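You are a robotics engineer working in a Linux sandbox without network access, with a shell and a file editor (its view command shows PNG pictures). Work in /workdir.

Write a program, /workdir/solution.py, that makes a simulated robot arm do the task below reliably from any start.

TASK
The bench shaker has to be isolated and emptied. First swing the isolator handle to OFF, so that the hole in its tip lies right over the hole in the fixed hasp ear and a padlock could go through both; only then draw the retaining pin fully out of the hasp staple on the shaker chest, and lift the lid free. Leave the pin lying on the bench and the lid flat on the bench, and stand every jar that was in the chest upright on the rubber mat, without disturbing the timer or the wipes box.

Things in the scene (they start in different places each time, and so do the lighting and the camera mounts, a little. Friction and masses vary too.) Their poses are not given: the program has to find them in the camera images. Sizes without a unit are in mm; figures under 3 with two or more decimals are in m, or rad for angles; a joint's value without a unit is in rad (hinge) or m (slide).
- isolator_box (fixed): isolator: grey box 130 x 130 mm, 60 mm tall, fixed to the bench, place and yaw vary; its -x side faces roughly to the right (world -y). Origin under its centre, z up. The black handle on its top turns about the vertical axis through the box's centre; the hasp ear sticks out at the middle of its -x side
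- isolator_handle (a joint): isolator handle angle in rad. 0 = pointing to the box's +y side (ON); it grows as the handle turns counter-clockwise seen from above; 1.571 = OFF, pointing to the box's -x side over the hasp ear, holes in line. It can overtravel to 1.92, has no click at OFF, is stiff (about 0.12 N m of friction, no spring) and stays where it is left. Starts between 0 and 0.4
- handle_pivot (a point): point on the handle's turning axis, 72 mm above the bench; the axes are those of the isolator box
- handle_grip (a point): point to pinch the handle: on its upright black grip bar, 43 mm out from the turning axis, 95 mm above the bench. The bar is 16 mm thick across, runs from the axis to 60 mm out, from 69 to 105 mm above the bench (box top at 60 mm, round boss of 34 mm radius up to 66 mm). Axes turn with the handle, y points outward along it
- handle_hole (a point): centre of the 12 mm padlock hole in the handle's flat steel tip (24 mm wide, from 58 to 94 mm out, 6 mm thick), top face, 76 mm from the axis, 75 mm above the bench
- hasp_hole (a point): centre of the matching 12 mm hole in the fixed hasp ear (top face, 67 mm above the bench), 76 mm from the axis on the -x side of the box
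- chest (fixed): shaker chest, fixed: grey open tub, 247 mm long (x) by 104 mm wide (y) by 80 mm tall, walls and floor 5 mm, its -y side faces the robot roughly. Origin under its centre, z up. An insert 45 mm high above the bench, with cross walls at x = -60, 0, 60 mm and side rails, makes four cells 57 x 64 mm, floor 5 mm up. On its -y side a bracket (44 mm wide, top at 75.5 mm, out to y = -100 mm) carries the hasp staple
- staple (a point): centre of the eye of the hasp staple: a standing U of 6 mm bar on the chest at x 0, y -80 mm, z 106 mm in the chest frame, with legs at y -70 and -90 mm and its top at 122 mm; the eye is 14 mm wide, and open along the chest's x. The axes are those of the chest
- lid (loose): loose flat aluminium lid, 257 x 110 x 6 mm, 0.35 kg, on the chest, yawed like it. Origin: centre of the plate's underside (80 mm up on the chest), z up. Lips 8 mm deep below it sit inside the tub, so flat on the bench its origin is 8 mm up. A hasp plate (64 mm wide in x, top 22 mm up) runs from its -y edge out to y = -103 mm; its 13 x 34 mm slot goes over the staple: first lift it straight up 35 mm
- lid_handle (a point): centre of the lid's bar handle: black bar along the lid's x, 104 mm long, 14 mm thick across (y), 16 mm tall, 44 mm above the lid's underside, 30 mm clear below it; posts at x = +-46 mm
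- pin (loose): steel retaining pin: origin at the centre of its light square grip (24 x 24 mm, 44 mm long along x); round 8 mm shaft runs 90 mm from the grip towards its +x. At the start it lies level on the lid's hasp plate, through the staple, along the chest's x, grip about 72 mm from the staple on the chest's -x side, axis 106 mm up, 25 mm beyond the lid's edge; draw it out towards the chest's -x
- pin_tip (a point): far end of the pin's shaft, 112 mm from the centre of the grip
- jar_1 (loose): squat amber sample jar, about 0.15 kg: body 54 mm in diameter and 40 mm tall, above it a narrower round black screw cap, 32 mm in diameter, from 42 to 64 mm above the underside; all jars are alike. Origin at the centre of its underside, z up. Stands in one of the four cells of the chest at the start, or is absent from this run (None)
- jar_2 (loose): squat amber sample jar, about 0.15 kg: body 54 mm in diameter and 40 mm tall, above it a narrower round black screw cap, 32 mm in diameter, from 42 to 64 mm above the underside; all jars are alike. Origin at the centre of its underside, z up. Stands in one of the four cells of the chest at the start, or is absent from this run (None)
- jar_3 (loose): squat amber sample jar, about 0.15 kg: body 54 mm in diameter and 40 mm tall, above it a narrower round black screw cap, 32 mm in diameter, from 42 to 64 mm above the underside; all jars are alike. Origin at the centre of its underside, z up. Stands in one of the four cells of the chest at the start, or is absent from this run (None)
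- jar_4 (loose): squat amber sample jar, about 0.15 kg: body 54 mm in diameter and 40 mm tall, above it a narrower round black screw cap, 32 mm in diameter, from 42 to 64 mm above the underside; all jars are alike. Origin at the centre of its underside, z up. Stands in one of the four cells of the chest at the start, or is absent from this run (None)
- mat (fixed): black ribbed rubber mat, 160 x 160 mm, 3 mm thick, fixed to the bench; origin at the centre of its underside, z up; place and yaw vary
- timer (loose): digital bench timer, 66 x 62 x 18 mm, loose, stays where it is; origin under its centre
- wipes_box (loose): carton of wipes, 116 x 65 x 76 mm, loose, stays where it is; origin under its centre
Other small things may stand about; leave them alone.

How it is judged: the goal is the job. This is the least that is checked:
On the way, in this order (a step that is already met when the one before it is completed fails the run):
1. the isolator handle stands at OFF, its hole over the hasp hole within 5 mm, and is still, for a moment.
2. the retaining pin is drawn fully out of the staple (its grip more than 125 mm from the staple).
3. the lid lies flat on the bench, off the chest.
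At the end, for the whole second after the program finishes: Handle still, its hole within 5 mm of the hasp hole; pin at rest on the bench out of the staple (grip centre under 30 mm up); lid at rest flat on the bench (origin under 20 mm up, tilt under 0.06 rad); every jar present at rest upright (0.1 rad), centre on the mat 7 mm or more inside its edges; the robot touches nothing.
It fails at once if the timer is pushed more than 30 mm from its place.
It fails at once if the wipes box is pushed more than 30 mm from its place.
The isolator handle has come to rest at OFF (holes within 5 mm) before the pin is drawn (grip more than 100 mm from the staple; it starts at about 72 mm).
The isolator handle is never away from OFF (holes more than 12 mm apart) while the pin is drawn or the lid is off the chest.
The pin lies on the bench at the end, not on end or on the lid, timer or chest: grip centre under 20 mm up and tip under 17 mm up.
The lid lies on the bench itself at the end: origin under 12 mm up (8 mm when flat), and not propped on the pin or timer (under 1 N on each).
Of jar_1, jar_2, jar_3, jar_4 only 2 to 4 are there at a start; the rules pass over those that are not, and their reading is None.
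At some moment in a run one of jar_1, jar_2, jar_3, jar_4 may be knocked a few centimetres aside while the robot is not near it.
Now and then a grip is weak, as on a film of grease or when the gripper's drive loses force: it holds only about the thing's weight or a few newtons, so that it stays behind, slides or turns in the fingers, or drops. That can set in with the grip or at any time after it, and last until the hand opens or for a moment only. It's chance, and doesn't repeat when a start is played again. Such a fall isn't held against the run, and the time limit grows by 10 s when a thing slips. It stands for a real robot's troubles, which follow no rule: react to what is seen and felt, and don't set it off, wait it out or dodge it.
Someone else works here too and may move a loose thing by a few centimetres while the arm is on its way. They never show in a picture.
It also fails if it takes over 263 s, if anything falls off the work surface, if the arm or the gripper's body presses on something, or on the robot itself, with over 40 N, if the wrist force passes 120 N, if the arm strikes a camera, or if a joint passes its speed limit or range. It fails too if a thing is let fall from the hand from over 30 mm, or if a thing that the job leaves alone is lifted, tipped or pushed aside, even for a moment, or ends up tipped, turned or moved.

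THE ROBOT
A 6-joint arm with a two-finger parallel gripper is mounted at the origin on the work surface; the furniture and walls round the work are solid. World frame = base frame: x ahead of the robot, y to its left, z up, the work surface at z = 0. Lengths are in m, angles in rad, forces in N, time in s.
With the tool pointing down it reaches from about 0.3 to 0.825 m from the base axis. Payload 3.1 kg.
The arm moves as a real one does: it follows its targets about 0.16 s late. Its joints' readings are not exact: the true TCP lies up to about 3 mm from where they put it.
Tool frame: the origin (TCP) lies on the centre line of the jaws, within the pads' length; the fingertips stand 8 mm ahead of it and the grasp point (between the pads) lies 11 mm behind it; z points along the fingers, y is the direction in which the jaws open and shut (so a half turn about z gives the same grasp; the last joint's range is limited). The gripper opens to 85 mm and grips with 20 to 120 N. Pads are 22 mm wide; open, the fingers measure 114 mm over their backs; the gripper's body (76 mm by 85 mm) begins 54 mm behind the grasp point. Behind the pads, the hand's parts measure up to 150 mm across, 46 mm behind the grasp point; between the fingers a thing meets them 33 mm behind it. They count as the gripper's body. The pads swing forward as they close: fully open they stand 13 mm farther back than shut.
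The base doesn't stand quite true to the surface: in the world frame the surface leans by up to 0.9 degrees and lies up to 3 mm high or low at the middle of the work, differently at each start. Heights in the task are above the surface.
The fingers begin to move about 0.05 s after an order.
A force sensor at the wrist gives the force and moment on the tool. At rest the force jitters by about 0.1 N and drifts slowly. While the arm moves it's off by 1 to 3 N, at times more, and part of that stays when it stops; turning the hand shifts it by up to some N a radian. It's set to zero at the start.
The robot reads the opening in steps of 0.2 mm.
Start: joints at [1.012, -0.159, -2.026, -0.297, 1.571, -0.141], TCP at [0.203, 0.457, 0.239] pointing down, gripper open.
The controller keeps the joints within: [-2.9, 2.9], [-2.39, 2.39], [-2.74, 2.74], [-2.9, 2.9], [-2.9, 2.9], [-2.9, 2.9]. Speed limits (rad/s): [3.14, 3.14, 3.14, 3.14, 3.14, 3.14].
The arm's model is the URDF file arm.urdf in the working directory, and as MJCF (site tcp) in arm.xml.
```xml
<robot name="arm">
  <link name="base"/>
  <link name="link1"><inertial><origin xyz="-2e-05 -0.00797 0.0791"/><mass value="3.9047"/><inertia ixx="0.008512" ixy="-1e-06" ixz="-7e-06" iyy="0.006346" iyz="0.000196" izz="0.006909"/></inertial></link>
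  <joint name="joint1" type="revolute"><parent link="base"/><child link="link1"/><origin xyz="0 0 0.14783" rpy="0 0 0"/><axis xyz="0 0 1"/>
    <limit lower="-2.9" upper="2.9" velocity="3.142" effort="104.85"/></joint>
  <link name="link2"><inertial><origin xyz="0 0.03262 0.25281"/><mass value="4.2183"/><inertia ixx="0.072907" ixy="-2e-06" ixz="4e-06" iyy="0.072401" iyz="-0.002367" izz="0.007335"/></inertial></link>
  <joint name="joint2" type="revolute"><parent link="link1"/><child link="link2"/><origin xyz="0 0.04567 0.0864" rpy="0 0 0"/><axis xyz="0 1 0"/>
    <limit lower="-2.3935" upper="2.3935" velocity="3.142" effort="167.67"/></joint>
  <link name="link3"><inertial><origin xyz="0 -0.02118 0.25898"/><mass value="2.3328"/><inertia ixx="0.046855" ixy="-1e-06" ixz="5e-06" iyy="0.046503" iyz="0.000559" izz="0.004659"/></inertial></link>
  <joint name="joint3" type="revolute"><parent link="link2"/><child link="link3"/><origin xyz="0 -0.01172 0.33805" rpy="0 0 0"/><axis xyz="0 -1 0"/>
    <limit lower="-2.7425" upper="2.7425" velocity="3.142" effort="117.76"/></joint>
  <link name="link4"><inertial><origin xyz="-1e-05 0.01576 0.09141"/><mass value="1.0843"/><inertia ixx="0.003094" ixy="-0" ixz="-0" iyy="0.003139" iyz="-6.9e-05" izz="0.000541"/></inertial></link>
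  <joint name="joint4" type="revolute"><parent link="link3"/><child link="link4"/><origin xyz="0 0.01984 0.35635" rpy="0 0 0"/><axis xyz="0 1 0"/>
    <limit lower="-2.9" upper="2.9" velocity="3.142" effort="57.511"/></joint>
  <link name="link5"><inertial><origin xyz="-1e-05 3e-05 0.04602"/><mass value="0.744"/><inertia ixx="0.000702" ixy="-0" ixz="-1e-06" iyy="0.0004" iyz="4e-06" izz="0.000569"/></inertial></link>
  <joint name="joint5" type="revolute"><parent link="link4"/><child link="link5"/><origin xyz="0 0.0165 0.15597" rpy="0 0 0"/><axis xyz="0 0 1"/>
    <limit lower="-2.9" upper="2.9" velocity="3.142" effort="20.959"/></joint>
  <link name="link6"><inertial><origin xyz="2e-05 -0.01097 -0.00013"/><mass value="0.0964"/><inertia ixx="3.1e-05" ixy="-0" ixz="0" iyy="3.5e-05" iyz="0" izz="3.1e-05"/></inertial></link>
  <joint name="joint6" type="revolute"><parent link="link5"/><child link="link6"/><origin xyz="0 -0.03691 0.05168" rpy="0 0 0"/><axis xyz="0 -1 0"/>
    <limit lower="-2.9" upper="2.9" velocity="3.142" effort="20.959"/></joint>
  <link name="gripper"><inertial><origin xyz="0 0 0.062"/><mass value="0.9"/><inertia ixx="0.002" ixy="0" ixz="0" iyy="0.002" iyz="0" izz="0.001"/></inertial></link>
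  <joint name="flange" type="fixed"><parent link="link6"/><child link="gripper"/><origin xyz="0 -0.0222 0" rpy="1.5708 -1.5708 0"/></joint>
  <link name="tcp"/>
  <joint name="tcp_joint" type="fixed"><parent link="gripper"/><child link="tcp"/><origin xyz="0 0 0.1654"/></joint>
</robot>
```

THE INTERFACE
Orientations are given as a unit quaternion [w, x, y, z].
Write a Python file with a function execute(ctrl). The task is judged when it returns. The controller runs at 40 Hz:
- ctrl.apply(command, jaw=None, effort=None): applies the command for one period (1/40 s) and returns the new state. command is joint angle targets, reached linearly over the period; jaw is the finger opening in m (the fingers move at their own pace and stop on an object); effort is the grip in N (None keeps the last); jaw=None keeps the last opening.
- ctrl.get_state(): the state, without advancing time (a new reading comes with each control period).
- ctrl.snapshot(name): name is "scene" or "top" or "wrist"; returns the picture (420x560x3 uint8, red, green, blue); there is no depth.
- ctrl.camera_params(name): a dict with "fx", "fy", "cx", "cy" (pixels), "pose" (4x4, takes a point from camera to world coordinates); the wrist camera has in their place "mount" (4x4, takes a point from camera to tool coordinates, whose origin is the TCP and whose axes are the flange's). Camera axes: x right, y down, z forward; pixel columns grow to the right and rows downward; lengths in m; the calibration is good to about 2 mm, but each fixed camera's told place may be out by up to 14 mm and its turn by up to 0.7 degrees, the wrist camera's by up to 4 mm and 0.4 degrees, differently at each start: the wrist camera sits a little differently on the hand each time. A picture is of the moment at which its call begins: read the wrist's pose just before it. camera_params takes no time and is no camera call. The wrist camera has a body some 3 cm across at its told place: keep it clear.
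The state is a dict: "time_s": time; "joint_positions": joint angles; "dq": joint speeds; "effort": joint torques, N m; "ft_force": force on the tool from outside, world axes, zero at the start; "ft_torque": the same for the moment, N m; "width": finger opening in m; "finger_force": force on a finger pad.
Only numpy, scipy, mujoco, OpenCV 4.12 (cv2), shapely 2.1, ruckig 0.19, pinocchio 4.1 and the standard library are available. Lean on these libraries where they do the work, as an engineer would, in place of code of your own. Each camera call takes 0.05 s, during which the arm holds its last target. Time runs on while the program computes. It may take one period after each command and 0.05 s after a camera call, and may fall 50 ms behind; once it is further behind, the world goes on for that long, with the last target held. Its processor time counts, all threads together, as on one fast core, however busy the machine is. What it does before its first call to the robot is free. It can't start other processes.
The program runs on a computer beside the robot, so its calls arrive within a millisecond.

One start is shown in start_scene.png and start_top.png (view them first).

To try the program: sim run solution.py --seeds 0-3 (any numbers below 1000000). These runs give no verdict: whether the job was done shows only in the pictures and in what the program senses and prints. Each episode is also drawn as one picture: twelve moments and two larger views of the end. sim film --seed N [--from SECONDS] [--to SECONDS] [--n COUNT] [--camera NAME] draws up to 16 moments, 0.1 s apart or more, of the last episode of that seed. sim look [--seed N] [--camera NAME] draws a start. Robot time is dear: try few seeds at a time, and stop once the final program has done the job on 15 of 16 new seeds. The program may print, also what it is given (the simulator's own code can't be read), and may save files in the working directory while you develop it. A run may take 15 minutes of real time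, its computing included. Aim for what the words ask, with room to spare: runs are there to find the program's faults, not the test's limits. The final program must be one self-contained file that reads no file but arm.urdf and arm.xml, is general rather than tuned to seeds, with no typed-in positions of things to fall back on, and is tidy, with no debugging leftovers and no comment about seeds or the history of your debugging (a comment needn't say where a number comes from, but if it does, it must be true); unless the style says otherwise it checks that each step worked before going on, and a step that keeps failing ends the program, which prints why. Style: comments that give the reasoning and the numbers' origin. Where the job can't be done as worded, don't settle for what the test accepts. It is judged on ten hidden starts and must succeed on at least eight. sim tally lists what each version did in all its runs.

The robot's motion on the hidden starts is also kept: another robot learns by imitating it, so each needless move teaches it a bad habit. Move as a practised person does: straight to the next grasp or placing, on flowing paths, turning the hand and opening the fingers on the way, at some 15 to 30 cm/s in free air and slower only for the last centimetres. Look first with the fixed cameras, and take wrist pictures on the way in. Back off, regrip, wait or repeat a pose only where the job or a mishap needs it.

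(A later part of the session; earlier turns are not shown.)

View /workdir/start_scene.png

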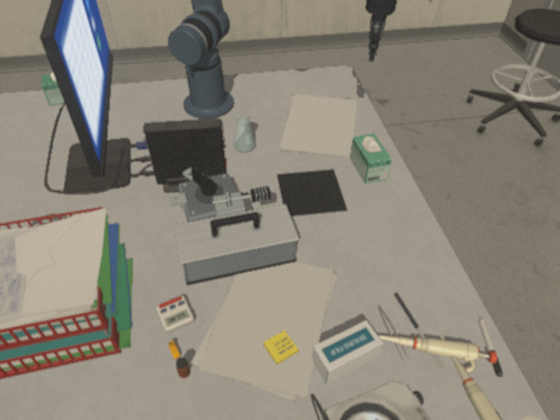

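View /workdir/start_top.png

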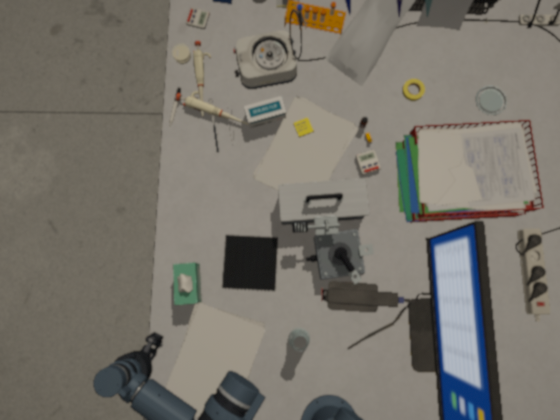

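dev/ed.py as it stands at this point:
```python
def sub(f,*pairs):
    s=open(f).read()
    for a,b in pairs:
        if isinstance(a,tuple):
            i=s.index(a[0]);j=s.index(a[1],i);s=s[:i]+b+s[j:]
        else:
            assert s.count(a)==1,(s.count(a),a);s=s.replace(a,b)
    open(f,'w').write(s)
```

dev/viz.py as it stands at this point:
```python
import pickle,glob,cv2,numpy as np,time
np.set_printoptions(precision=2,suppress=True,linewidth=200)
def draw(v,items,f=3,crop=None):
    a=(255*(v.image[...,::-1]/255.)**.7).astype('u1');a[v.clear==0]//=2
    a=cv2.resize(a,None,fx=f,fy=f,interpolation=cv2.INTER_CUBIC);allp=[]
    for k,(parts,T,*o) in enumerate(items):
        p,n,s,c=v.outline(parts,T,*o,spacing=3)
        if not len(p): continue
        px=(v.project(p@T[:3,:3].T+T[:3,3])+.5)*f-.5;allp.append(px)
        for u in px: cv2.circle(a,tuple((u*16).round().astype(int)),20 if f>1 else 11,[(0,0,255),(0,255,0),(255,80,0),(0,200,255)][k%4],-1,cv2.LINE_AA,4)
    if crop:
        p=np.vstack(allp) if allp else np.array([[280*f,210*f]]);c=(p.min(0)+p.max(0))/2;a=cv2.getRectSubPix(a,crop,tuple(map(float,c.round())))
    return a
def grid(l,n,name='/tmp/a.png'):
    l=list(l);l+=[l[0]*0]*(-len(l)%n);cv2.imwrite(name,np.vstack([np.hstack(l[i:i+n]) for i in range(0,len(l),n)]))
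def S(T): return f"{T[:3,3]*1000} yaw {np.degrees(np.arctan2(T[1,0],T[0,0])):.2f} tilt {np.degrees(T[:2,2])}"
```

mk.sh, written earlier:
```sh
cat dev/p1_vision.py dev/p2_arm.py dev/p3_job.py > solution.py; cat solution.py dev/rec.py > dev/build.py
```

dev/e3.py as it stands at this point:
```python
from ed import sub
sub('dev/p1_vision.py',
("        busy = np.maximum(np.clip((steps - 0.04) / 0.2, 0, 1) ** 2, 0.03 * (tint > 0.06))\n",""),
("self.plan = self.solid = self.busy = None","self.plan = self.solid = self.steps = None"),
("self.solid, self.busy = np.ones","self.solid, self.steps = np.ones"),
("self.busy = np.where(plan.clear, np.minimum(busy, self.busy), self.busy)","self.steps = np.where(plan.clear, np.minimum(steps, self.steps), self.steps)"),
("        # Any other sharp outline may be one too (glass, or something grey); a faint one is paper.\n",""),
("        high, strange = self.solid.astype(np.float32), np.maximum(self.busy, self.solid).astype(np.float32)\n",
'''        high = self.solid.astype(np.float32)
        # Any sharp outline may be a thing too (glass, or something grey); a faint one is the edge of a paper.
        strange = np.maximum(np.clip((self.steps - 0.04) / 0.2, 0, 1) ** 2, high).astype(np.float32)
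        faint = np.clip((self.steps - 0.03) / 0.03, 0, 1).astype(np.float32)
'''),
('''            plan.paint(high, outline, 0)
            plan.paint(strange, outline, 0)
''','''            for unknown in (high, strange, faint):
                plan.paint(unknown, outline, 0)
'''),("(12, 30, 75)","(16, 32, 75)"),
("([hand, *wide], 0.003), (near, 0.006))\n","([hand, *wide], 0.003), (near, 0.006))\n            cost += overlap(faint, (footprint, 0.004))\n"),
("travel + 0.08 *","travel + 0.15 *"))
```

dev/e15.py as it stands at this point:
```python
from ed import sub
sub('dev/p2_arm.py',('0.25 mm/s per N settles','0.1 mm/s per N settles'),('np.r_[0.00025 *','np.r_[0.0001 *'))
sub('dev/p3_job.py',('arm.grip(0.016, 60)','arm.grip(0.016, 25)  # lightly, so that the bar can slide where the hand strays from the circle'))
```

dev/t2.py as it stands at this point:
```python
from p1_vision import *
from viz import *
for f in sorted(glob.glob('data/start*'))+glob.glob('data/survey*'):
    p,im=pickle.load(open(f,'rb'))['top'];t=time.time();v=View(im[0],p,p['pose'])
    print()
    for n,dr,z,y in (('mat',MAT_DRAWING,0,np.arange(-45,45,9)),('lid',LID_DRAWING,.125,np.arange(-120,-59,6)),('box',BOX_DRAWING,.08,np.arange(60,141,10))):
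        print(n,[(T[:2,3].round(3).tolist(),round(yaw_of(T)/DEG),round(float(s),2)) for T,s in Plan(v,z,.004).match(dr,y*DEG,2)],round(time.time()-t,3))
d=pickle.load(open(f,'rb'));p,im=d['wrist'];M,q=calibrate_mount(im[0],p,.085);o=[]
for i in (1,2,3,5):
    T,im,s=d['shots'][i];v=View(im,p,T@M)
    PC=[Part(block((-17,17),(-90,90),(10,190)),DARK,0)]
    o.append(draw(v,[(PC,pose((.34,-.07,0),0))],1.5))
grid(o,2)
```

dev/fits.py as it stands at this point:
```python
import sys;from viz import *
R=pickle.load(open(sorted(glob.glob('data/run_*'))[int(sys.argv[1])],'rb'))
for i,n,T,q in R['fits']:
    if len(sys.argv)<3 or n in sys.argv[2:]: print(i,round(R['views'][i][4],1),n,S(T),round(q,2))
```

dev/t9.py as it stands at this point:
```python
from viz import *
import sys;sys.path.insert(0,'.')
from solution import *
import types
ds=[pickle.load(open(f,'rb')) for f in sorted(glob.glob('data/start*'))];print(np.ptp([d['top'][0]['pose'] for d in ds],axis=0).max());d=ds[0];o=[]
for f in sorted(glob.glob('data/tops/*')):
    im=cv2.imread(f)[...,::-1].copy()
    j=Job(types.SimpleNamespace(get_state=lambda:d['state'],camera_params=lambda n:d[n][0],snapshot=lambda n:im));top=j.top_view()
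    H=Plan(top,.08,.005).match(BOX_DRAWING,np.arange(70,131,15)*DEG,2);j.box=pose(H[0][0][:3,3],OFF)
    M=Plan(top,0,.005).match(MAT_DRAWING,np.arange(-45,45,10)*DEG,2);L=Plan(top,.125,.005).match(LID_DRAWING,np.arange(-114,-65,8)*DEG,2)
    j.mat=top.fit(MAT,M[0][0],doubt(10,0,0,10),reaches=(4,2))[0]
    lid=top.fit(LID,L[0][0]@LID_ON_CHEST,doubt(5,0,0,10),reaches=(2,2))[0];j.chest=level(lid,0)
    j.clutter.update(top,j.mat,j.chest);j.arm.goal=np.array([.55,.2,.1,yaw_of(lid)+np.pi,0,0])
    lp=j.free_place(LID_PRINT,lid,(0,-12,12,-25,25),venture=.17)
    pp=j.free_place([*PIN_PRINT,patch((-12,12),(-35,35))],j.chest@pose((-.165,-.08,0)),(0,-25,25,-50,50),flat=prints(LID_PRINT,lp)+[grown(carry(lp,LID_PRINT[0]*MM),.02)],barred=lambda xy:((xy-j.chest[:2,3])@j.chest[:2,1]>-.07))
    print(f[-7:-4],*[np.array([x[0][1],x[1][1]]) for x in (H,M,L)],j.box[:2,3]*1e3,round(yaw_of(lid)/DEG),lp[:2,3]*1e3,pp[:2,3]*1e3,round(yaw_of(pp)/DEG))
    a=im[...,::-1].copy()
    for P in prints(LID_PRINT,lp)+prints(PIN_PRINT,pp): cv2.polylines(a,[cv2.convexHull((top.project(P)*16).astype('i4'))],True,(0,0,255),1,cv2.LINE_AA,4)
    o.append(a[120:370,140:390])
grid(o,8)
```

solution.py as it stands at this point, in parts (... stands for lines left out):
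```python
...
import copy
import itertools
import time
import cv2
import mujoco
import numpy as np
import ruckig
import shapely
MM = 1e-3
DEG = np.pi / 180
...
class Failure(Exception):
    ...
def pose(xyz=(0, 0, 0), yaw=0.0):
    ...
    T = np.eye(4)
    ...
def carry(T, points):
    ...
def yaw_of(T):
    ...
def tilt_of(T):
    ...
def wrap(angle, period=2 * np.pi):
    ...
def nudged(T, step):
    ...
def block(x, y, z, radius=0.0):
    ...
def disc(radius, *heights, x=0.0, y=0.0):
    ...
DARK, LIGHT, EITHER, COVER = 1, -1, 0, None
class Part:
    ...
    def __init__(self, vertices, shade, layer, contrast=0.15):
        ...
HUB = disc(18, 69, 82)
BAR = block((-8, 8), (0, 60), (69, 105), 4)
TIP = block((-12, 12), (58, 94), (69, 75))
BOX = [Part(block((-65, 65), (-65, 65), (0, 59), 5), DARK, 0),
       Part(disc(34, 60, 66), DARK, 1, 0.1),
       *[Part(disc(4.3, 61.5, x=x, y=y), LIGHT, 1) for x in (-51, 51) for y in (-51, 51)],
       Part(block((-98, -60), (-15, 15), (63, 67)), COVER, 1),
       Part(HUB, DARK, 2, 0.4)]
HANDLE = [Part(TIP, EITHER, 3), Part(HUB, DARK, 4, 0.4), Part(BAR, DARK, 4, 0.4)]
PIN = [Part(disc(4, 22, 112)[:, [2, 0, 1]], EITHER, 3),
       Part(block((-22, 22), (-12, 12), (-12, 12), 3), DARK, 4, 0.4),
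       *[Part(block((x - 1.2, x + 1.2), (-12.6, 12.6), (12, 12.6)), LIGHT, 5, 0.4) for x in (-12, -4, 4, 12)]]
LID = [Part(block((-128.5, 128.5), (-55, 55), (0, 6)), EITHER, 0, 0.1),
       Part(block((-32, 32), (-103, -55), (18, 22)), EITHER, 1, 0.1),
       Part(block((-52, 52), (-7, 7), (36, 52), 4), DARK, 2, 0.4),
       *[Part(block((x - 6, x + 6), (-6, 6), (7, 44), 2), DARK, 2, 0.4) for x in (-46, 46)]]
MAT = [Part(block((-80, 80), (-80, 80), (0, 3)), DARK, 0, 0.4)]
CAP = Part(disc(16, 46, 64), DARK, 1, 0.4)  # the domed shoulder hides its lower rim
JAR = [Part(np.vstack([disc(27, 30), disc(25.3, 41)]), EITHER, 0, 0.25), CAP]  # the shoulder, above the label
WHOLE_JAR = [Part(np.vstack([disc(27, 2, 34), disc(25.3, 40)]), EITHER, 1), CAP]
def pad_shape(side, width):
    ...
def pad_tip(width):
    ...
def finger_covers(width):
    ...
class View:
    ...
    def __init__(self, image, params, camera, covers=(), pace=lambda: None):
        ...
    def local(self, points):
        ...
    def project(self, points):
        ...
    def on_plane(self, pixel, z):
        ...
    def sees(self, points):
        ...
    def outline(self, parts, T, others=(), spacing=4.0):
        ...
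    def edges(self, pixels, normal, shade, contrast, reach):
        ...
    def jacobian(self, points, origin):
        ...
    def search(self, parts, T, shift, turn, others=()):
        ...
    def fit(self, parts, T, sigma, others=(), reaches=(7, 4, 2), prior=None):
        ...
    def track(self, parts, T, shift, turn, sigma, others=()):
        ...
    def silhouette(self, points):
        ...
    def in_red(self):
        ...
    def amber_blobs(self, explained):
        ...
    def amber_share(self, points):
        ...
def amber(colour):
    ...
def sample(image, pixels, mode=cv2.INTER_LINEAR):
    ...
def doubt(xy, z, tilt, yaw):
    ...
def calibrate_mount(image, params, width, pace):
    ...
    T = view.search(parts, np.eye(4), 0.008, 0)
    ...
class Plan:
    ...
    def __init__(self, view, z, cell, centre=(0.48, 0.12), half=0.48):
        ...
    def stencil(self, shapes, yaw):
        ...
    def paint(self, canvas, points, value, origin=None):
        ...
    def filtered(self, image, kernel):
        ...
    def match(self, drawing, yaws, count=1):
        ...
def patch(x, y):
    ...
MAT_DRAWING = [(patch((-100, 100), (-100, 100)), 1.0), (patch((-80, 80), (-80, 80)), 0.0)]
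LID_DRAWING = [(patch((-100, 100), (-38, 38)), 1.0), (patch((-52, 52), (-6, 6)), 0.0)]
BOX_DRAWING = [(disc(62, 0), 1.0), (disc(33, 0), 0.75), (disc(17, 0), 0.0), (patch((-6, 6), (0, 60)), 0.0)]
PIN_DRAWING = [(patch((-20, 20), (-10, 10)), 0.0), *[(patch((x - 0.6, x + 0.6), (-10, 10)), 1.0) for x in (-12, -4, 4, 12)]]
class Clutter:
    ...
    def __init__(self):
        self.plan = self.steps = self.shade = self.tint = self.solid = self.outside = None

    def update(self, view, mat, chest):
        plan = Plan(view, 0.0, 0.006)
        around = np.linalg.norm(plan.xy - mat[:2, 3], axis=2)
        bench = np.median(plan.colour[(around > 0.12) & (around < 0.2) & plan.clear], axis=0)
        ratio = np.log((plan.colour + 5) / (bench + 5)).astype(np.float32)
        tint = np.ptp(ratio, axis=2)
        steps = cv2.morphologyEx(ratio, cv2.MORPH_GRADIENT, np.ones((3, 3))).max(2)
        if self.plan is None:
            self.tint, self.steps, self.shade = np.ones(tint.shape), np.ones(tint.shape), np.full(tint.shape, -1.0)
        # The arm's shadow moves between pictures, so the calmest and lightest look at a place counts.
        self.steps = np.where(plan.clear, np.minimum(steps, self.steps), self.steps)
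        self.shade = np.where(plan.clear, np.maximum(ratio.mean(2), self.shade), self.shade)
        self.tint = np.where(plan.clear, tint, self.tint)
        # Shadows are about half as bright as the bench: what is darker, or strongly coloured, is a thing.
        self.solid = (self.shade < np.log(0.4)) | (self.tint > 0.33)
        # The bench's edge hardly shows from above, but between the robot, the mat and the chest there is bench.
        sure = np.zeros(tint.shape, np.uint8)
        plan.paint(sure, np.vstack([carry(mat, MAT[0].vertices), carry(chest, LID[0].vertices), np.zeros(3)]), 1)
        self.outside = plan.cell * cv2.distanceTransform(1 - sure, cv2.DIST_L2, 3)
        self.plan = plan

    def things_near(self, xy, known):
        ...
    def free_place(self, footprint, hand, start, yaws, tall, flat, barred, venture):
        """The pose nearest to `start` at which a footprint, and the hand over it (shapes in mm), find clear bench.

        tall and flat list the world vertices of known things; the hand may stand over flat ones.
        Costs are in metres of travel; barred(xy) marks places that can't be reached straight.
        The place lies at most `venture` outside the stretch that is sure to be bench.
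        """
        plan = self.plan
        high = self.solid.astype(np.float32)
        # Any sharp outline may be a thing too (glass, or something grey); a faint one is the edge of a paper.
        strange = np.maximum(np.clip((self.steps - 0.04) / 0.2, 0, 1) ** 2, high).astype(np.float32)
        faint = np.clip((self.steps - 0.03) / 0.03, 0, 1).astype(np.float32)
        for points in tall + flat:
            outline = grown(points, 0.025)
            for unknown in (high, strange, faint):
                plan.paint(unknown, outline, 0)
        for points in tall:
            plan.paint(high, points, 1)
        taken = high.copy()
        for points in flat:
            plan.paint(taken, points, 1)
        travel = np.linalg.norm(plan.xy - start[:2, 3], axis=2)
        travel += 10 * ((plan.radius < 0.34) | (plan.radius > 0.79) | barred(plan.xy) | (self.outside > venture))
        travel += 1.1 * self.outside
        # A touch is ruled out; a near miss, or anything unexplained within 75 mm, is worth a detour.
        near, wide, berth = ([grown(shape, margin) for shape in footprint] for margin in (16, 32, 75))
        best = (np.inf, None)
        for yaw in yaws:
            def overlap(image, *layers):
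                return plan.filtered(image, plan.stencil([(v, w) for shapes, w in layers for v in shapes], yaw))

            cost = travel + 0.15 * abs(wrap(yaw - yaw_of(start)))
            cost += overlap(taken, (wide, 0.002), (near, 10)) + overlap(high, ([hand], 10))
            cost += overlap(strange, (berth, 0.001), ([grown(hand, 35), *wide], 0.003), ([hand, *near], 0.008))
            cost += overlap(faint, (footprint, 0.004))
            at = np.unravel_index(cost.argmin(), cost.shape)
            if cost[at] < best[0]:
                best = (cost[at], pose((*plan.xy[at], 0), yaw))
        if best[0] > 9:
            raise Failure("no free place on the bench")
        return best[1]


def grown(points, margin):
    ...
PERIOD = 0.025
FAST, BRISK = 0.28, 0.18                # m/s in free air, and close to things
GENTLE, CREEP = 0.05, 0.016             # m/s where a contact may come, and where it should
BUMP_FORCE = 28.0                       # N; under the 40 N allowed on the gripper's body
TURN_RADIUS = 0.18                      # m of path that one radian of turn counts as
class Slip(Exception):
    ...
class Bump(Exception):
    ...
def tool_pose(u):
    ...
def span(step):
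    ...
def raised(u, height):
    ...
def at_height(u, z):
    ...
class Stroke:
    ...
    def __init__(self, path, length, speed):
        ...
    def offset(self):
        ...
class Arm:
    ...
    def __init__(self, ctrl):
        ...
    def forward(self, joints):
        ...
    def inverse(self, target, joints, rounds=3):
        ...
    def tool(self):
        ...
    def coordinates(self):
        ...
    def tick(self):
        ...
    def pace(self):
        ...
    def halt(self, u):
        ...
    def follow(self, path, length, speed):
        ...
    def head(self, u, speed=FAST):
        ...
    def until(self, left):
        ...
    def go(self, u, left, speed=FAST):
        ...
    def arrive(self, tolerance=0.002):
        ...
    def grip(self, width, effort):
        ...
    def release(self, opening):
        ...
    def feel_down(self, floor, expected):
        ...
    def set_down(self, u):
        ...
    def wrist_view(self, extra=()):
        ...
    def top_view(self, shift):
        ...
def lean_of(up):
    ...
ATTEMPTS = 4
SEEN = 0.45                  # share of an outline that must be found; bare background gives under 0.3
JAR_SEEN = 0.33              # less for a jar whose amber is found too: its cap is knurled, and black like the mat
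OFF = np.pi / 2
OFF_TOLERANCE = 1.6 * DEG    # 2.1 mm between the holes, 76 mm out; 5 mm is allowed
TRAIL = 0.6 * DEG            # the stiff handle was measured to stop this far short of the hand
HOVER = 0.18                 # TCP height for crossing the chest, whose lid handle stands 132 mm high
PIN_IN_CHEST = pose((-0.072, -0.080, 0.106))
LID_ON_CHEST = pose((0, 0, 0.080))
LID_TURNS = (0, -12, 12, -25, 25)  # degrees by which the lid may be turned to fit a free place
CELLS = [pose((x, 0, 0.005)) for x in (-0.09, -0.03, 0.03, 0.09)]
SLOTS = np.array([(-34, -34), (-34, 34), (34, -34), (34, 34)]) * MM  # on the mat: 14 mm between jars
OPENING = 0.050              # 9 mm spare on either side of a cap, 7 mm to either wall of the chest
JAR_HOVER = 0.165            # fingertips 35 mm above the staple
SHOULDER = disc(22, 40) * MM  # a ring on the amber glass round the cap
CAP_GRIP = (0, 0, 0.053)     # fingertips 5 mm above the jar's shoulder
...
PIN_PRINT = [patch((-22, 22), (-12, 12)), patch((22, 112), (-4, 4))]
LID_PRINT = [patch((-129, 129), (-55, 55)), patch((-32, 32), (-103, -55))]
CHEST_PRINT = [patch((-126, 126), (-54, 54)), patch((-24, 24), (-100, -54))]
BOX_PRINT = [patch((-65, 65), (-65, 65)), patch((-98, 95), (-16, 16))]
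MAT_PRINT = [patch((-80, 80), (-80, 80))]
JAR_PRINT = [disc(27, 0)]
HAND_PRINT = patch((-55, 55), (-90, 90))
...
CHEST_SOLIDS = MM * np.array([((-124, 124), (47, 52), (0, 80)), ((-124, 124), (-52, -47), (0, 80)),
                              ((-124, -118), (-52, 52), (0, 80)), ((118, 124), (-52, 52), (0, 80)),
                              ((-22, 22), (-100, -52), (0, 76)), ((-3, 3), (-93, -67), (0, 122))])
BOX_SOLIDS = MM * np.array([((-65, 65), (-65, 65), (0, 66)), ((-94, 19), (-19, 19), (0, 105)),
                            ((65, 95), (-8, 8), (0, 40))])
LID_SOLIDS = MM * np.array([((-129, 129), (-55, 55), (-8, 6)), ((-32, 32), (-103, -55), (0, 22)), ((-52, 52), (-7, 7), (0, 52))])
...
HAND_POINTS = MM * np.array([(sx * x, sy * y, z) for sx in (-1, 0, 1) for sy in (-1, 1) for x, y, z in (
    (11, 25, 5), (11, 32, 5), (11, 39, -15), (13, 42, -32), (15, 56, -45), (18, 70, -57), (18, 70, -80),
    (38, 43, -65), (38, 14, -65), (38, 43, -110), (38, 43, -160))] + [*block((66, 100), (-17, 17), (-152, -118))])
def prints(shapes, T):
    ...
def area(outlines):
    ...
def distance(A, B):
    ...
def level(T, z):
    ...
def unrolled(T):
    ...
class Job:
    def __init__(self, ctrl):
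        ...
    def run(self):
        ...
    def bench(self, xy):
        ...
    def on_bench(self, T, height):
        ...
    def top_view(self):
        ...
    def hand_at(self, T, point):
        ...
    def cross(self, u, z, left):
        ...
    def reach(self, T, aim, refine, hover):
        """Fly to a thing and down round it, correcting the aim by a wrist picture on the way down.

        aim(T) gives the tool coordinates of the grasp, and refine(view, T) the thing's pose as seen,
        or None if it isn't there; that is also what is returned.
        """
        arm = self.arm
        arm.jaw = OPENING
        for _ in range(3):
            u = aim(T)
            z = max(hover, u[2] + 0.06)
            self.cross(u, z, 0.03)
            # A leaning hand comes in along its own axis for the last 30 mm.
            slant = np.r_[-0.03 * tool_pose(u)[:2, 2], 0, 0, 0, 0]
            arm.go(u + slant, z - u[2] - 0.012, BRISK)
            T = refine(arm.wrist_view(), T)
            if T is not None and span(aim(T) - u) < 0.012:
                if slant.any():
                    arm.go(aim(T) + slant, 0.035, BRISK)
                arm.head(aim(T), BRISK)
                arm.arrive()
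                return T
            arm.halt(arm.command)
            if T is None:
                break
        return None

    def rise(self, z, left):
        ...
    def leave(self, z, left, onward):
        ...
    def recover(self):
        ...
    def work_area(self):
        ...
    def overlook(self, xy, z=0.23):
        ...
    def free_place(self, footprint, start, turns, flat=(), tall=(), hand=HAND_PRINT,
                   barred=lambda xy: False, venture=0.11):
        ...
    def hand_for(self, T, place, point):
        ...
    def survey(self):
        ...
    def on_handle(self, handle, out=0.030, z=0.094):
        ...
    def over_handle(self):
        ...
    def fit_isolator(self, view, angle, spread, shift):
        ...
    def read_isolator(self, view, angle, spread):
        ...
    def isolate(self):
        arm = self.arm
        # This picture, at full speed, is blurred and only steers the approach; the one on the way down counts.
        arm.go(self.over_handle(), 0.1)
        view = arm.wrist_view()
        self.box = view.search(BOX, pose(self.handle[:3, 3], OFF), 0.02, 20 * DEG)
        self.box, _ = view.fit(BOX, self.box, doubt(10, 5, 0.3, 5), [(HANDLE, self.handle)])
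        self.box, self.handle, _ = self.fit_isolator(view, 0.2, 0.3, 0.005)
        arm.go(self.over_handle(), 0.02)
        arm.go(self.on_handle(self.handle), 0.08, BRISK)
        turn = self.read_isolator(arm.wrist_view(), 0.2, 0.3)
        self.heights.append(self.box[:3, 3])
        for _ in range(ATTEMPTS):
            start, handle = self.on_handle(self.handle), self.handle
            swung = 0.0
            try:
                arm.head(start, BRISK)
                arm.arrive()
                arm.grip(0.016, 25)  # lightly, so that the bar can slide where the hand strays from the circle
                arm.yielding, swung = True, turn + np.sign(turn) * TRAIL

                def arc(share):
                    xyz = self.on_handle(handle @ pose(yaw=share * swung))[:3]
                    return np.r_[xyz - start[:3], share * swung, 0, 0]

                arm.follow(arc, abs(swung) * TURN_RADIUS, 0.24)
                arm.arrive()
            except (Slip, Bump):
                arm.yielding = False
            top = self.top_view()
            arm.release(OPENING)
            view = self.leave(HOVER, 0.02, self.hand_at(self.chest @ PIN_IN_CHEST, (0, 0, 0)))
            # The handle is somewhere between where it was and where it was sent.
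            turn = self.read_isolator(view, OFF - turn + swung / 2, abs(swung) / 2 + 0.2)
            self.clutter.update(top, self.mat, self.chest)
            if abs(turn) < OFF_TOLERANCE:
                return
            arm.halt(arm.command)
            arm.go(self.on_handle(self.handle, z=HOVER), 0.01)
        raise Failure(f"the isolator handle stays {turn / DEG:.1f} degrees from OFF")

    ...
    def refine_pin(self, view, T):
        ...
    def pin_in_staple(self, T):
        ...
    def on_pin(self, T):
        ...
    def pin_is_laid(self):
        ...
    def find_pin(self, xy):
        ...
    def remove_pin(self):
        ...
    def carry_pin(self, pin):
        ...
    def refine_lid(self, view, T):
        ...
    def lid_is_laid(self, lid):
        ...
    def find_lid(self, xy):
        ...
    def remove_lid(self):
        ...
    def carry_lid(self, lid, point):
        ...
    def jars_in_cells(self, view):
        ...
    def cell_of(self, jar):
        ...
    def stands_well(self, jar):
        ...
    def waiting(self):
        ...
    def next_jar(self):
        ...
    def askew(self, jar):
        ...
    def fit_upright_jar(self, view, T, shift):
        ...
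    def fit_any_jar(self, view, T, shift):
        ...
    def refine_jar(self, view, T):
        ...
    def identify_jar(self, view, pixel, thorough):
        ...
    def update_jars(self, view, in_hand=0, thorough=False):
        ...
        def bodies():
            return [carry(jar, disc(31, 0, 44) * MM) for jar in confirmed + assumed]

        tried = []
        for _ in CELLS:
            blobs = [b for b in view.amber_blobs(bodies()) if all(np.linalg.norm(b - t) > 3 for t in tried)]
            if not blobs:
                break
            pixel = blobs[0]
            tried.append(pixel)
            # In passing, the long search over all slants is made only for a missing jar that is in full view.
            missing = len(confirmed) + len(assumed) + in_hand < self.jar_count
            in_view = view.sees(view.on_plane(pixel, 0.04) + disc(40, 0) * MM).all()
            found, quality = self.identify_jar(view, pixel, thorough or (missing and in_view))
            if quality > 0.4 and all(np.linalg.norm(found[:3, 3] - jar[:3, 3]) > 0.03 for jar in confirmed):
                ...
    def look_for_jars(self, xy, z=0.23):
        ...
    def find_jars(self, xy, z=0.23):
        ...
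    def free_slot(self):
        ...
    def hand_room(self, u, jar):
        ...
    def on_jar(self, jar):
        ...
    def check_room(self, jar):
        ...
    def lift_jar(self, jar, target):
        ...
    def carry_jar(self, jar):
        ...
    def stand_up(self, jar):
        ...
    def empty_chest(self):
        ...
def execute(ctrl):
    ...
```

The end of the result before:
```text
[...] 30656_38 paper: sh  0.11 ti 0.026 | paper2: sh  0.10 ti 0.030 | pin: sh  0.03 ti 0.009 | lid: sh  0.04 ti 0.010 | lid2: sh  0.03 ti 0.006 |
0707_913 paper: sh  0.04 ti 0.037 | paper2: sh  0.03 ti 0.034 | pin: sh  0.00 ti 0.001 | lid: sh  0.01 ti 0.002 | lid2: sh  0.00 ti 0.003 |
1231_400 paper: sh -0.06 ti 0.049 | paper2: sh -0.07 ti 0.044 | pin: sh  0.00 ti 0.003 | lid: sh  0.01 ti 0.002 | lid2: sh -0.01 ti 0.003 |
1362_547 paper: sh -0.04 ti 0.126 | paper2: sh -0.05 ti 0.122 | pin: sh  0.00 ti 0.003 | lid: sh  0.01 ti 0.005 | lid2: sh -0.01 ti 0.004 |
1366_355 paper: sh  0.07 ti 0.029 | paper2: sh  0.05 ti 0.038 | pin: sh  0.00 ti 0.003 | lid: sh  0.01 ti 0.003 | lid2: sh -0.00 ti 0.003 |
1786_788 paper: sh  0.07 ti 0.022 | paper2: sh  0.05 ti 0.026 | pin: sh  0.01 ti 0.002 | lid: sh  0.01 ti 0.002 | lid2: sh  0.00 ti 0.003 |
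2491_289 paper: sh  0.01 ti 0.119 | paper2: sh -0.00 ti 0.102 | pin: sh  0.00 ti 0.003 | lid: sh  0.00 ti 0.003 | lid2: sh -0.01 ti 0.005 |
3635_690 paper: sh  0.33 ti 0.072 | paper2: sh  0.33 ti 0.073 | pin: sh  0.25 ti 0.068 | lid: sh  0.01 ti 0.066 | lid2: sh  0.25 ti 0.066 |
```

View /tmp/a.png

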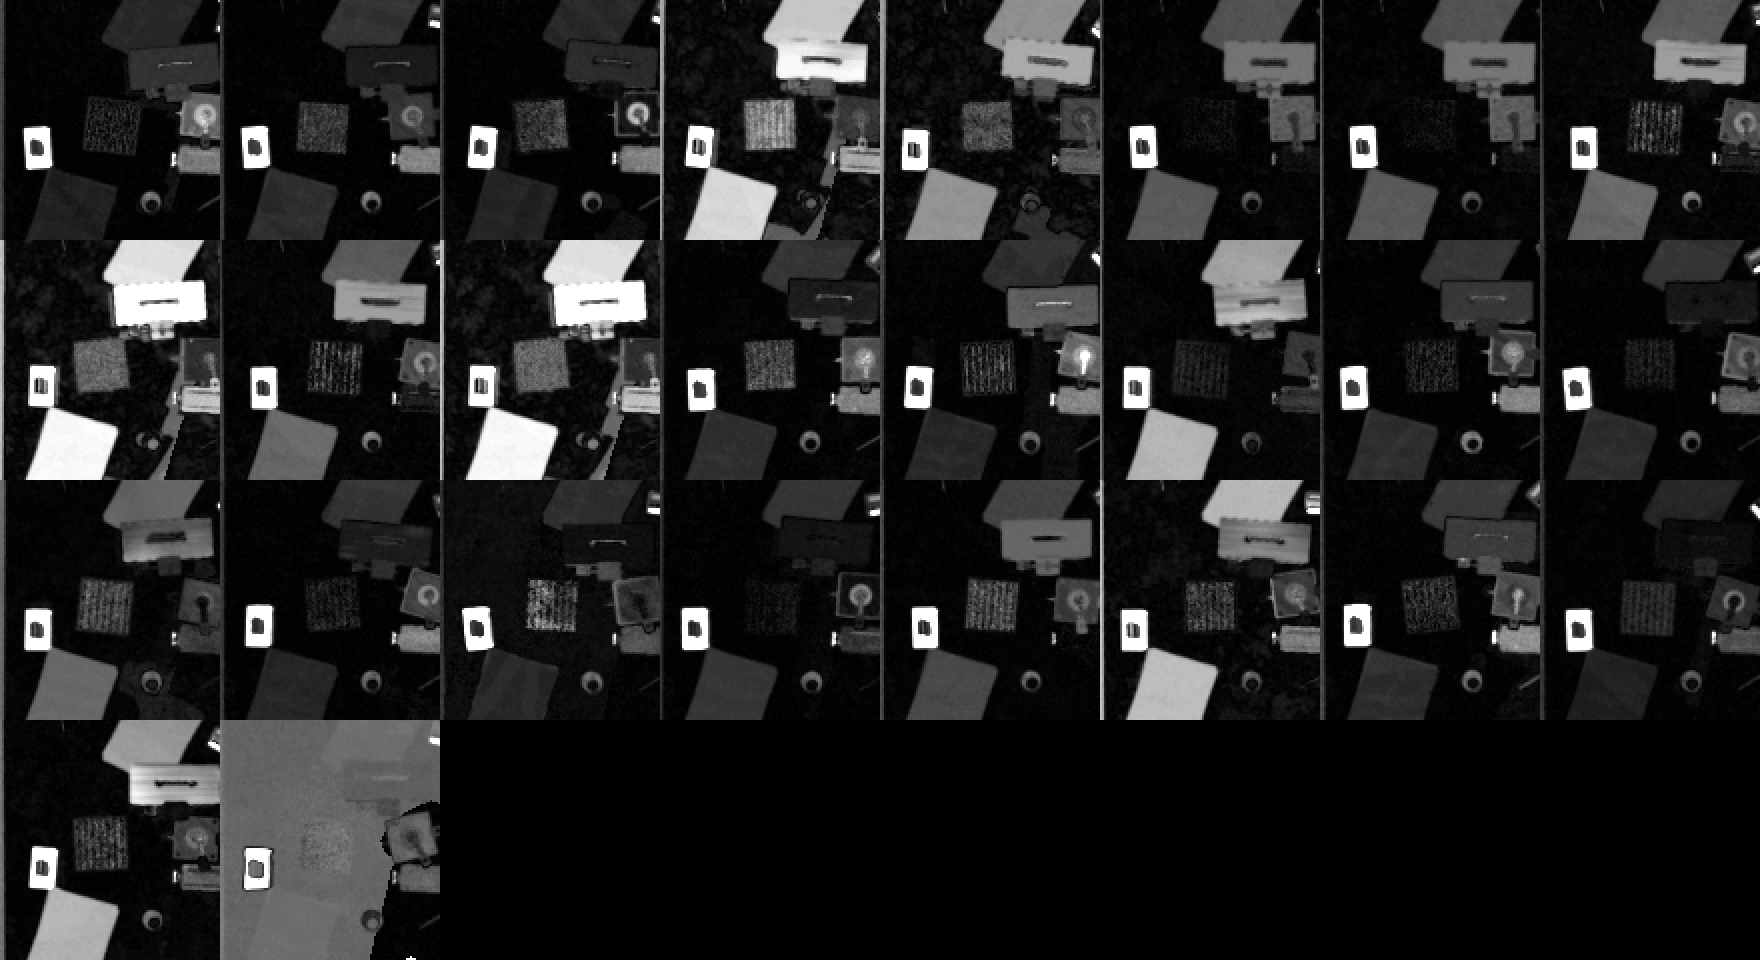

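```bash
cd /workdir && cp solution.py dev/prev29.py && cat > dev/e17.py <<'E'
from ed import sub
sub('dev/p1_vision.py',
("self.plan = self.steps = self.shade = self.tint = self.solid = self.outside = None","self.plan = self.steps = self.shade = self.tint = self.paper = self.solid = self.outside = None"),
('''        bench = np.median(plan.colour[(around > 0.12) & (around < 0.2) & plan.clear], axis=0)
        ratio = np.log((plan.colour + 5) / (bench + 5)).astype(np.float32)
''','''        # The bench round the mat is the reference; its hue, unlike its brightness, is the same in shadow.
        colour = np.log(plan.colour + 5)
        bench = colour[(around > 0.12) & (around < 0.2) & plan.clear]
        brightness = bench.mean(1, keepdims=True)
        ratio = colour - np.median(bench - brightness, axis=0) - np.median(brightness)
'''),
('''np.full(tint.shape, -1.0)
''','''np.full(tint.shape, -1.0)
            self.paper = np.zeros(tint.shape, bool)
'''),
('''        # Shadows are about half''','''        # Sheets of paper were measured to be tinted by 0.02 or more, the lit bench by 0.015 at most.
        sheets = cv2.morphologyEx((cv2.blur(tint, (3, 3)) > 0.017).astype(np.uint8), cv2.MORPH_OPEN, np.ones((9, 9)))
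        self.paper = np.where(plan.clear & (ratio.mean(2) > -0.15), sheets > 0, self.paper)
        # Shadows are about half'''),
("faint = np.clip((self.steps - 0.03) / 0.03, 0, 1).astype(np.float32)","faint = np.maximum(np.clip((self.steps - 0.03) / 0.03, 0, 1), 3.0 * self.paper).astype(np.float32)"))
sub('dev/p3_job.py',
('''            T = refine(arm.wrist_view(), T)
            if T is not None and span(aim(T) - u) < 0.012:
''','''            seen = refine(arm.wrist_view(), T)
            if seen is None:
                # In dim light the picture may only have been blurred: take another from rest.
                arm.halt(arm.command)
                arm.arrive(0.005)
                seen = refine(arm.wrist_view(), T)
            if seen is None:
                break
            T = seen
            if span(aim(T) - u) < 0.012:
'''),
('''            arm.halt(arm.command)
            if T is None:
                break
''','''            arm.halt(arm.command)
'''),
("            if quality > 0.4 and all(np.linalg.norm(found[:3, 3] - jar[:3, 3]) > 0.03 for jar in confirmed):",
'''            apart = all(np.linalg.norm(found[:3, 3] - jar[:3, 3]) > 0.03 for jar in confirmed)
            if apart and quality > (JAR_SEEN if missing else 0.4):'''))
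E
python dev/e17.py && sh dev/mk.sh && cat > dev/q9.py <<'E'
from viz import *
import types,sys
sys.path.insert(0,'.')
import solution as N, prev29 as O
d=pickle.load(open(sorted(glob.glob('data/start*'))[0],'rb'));o=[]
def places(B,views,mat,lid,box):
    j=B.Job(types.SimpleNamespace(get_state=lambda:d['state'],camera_params=lambda n:d[n][0]));j.mat=mat;j.chest=B.level(lid,0);j.box=box
    for v in views: j.clutter.update(v,j.mat,j.chest)
    j.arm.goal=np.array([.55,.2,.1,B.yaw_of(lid)+np.pi,0,0])
    lp=j.free_place(B.LID_PRINT,lid,(0,-12,12,-25,25),venture=.17)
    pp=j.free_place([*B.PIN_PRINT,B.patch((-12,12),(-35,35))],j.chest@B.pose((-.165,-.08,0)),(0,-25,25,-50,50),flat=B.prints(B.LID_PRINT,lp)+[B.grown(B.carry(lp,B.LID_PRINT[0]*B.MM),.02)],barred=lambda xy:((xy-j.chest[:2,3])@j.chest[:2,1]>-.07))
    return lp,pp,j
def case(name,views,mat,lid,box):
    r=[places(B,views,mat,lid,box) for B in (O,N)];top=views[0];a=top.image[...,::-1].copy()
    C=r[1][2].clutter
    for u in top.project(np.c_[C.plan.xy[::2,::2][C.paper[::2,::2]],np.zeros(C.paper[::2,::2].sum())]).astype(int):
        if 0<=u[0]<560 and 0<=u[1]<420: a[u[1],u[0]]=(0,140,0)
    for (lp,pp,_),c in zip(r,((255,0,0),(0,0,255))):
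        for P in N.prints(N.LID_PRINT,lp)+N.prints(N.PIN_PRINT,pp): cv2.polylines(a,[cv2.convexHull((top.project(P)*16).astype('i4'))],True,c,1,cv2.LINE_AA,4)
    dl,dp=[N.distance(r[0][k],r[1][k])*1e3 for k in (0,1)]
    if max(dl,dp)>7: print(name,round(dl),round(dp),r[1][0][:2,3],r[1][1][:2,3]);a=a[140:380,140:380].copy();cv2.putText(a,name,(3,14),0,.5,(0,0,0));o.append(a)
from solution import *
for f in sorted(glob.glob('data/run_*'))[2:]:
    R=pickle.load(open(f,'rb'))
    def V(i):
        im,p,c,cl,t=R['views'][i];v=View(im,p,c);v.clear=cl;return v
    if len(R['views'])<8: continue
    g=lambda i,n:[x[2] for x in R['fits'] if x[0]==i and x[1]==n][-1]
    v0=V(0);v0.camera=V(5).camera
    case(f[-12:-4],[v0,V(5)],g(2,'MAT'),g(7,'LID') if any(x[0]==7 for x in R['fits']) else g(8,'LID'),g(4,'BOX'))
for f in sorted(glob.glob('data/tops/*')):
    im=cv2.imread(f)[...,::-1].copy()
    j=Job(types.SimpleNamespace(get_state=lambda:d['state'],camera_params=lambda n:d[n][0],snapshot=lambda n:im));top=j.top_view()
    H=Plan(top,.08,.005).match(BOX_DRAWING,np.arange(70,131,15)*DEG);M=Plan(top,0,.005).match(MAT_DRAWING,np.arange(-45,45,10)*DEG);L=Plan(top,.125,.005).match(LID_DRAWING,np.arange(-114,-65,8)*DEG)
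    case(f[-7:-4],[top],top.fit(MAT,M[0][0],doubt(10,0,0,10),reaches=(4,2))[0],top.fit(LID,L[0][0]@LID_ON_CHEST,doubt(5,0,0,10),reaches=(2,2))[0],pose(H[0][0][:3,3],OFF))
grid(o,7)
E
python dev/q9.py
```

View /tmp/a.png

```text
99227608 0 54 [0.65 0.33] [0.31 0.2 ]
8869_553 0 12 [0.64 0.35] [0.32 0.2 ]
9323_563 0 12 [0.66 0.32] [0.32 0.23]
9400_429 6 31 [0.65 0.31] [0.32 0.23]
9417_175 0 175 [0.64 0.35] [0.4  0.11]
9429_894 0 48 [0.64 0.34] [0.32 0.23]
9443_302 0 12 [0.66 0.32] [0.32 0.2 ]
9485_881 0 12 [0.65 0.34] [0.32 0.26]
1366_355 0 54 [0.65 0.34] [0.32 0.22]
1786_788 0 24 [0.65 0.34] [0.31 0.2 ]
3635_690 0 105 [0.62 0.35] [0.32 0.28]
100 0 42 [0.64 0.36] [0.3  0.23]
101 0 24 [0.64 0.35] [0.31 0.25]
103 0 137 [0.62 0.37] [0.35 0.13]
104 0 36 [0.65 0.34] [0.32 0.22]
105 0 42 [0.64 0.34] [0.31 0.19]
106 118 0 [0.7  0.37] [0.3  0.26]
109 0 194 [0.63 0.35] [0.36 0.11]
111 393 250 [0.63 0.29] [0.29 0.2 ]
112 0 31 [0.62 0.33] [0.29 0.2 ]
113 0 54 [0.68 0.35] [0.33 0.23]
114 0 164 [0.66 0.31] [0.38 0.1 ]
115 0 42 [0.62 0.34] [0.3  0.17]
117 0 68 [0.67 0.35] [0.32 0.24]
124 0 8 [0.61 0.33] [0.29 0.19]
127 0 18 [0.65 0.33] [0.32 0.21]
128 0 580 [0.65 0.34] [ 0.52 -0.19]
131 0 24 [0.66 0.33] [0.32 0.23]
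132 0 82 [0.7  0.37] [0.32 0.27]
135 0 279 [0.66 0.33] [0.39 0.08]
137 0 137 [0.66 0.32] [0.34 0.12]
138 0 48 [0.63 0.35] [0.29 0.23]
139 0 83 [0.63 0.33] [0.29 0.26]
```

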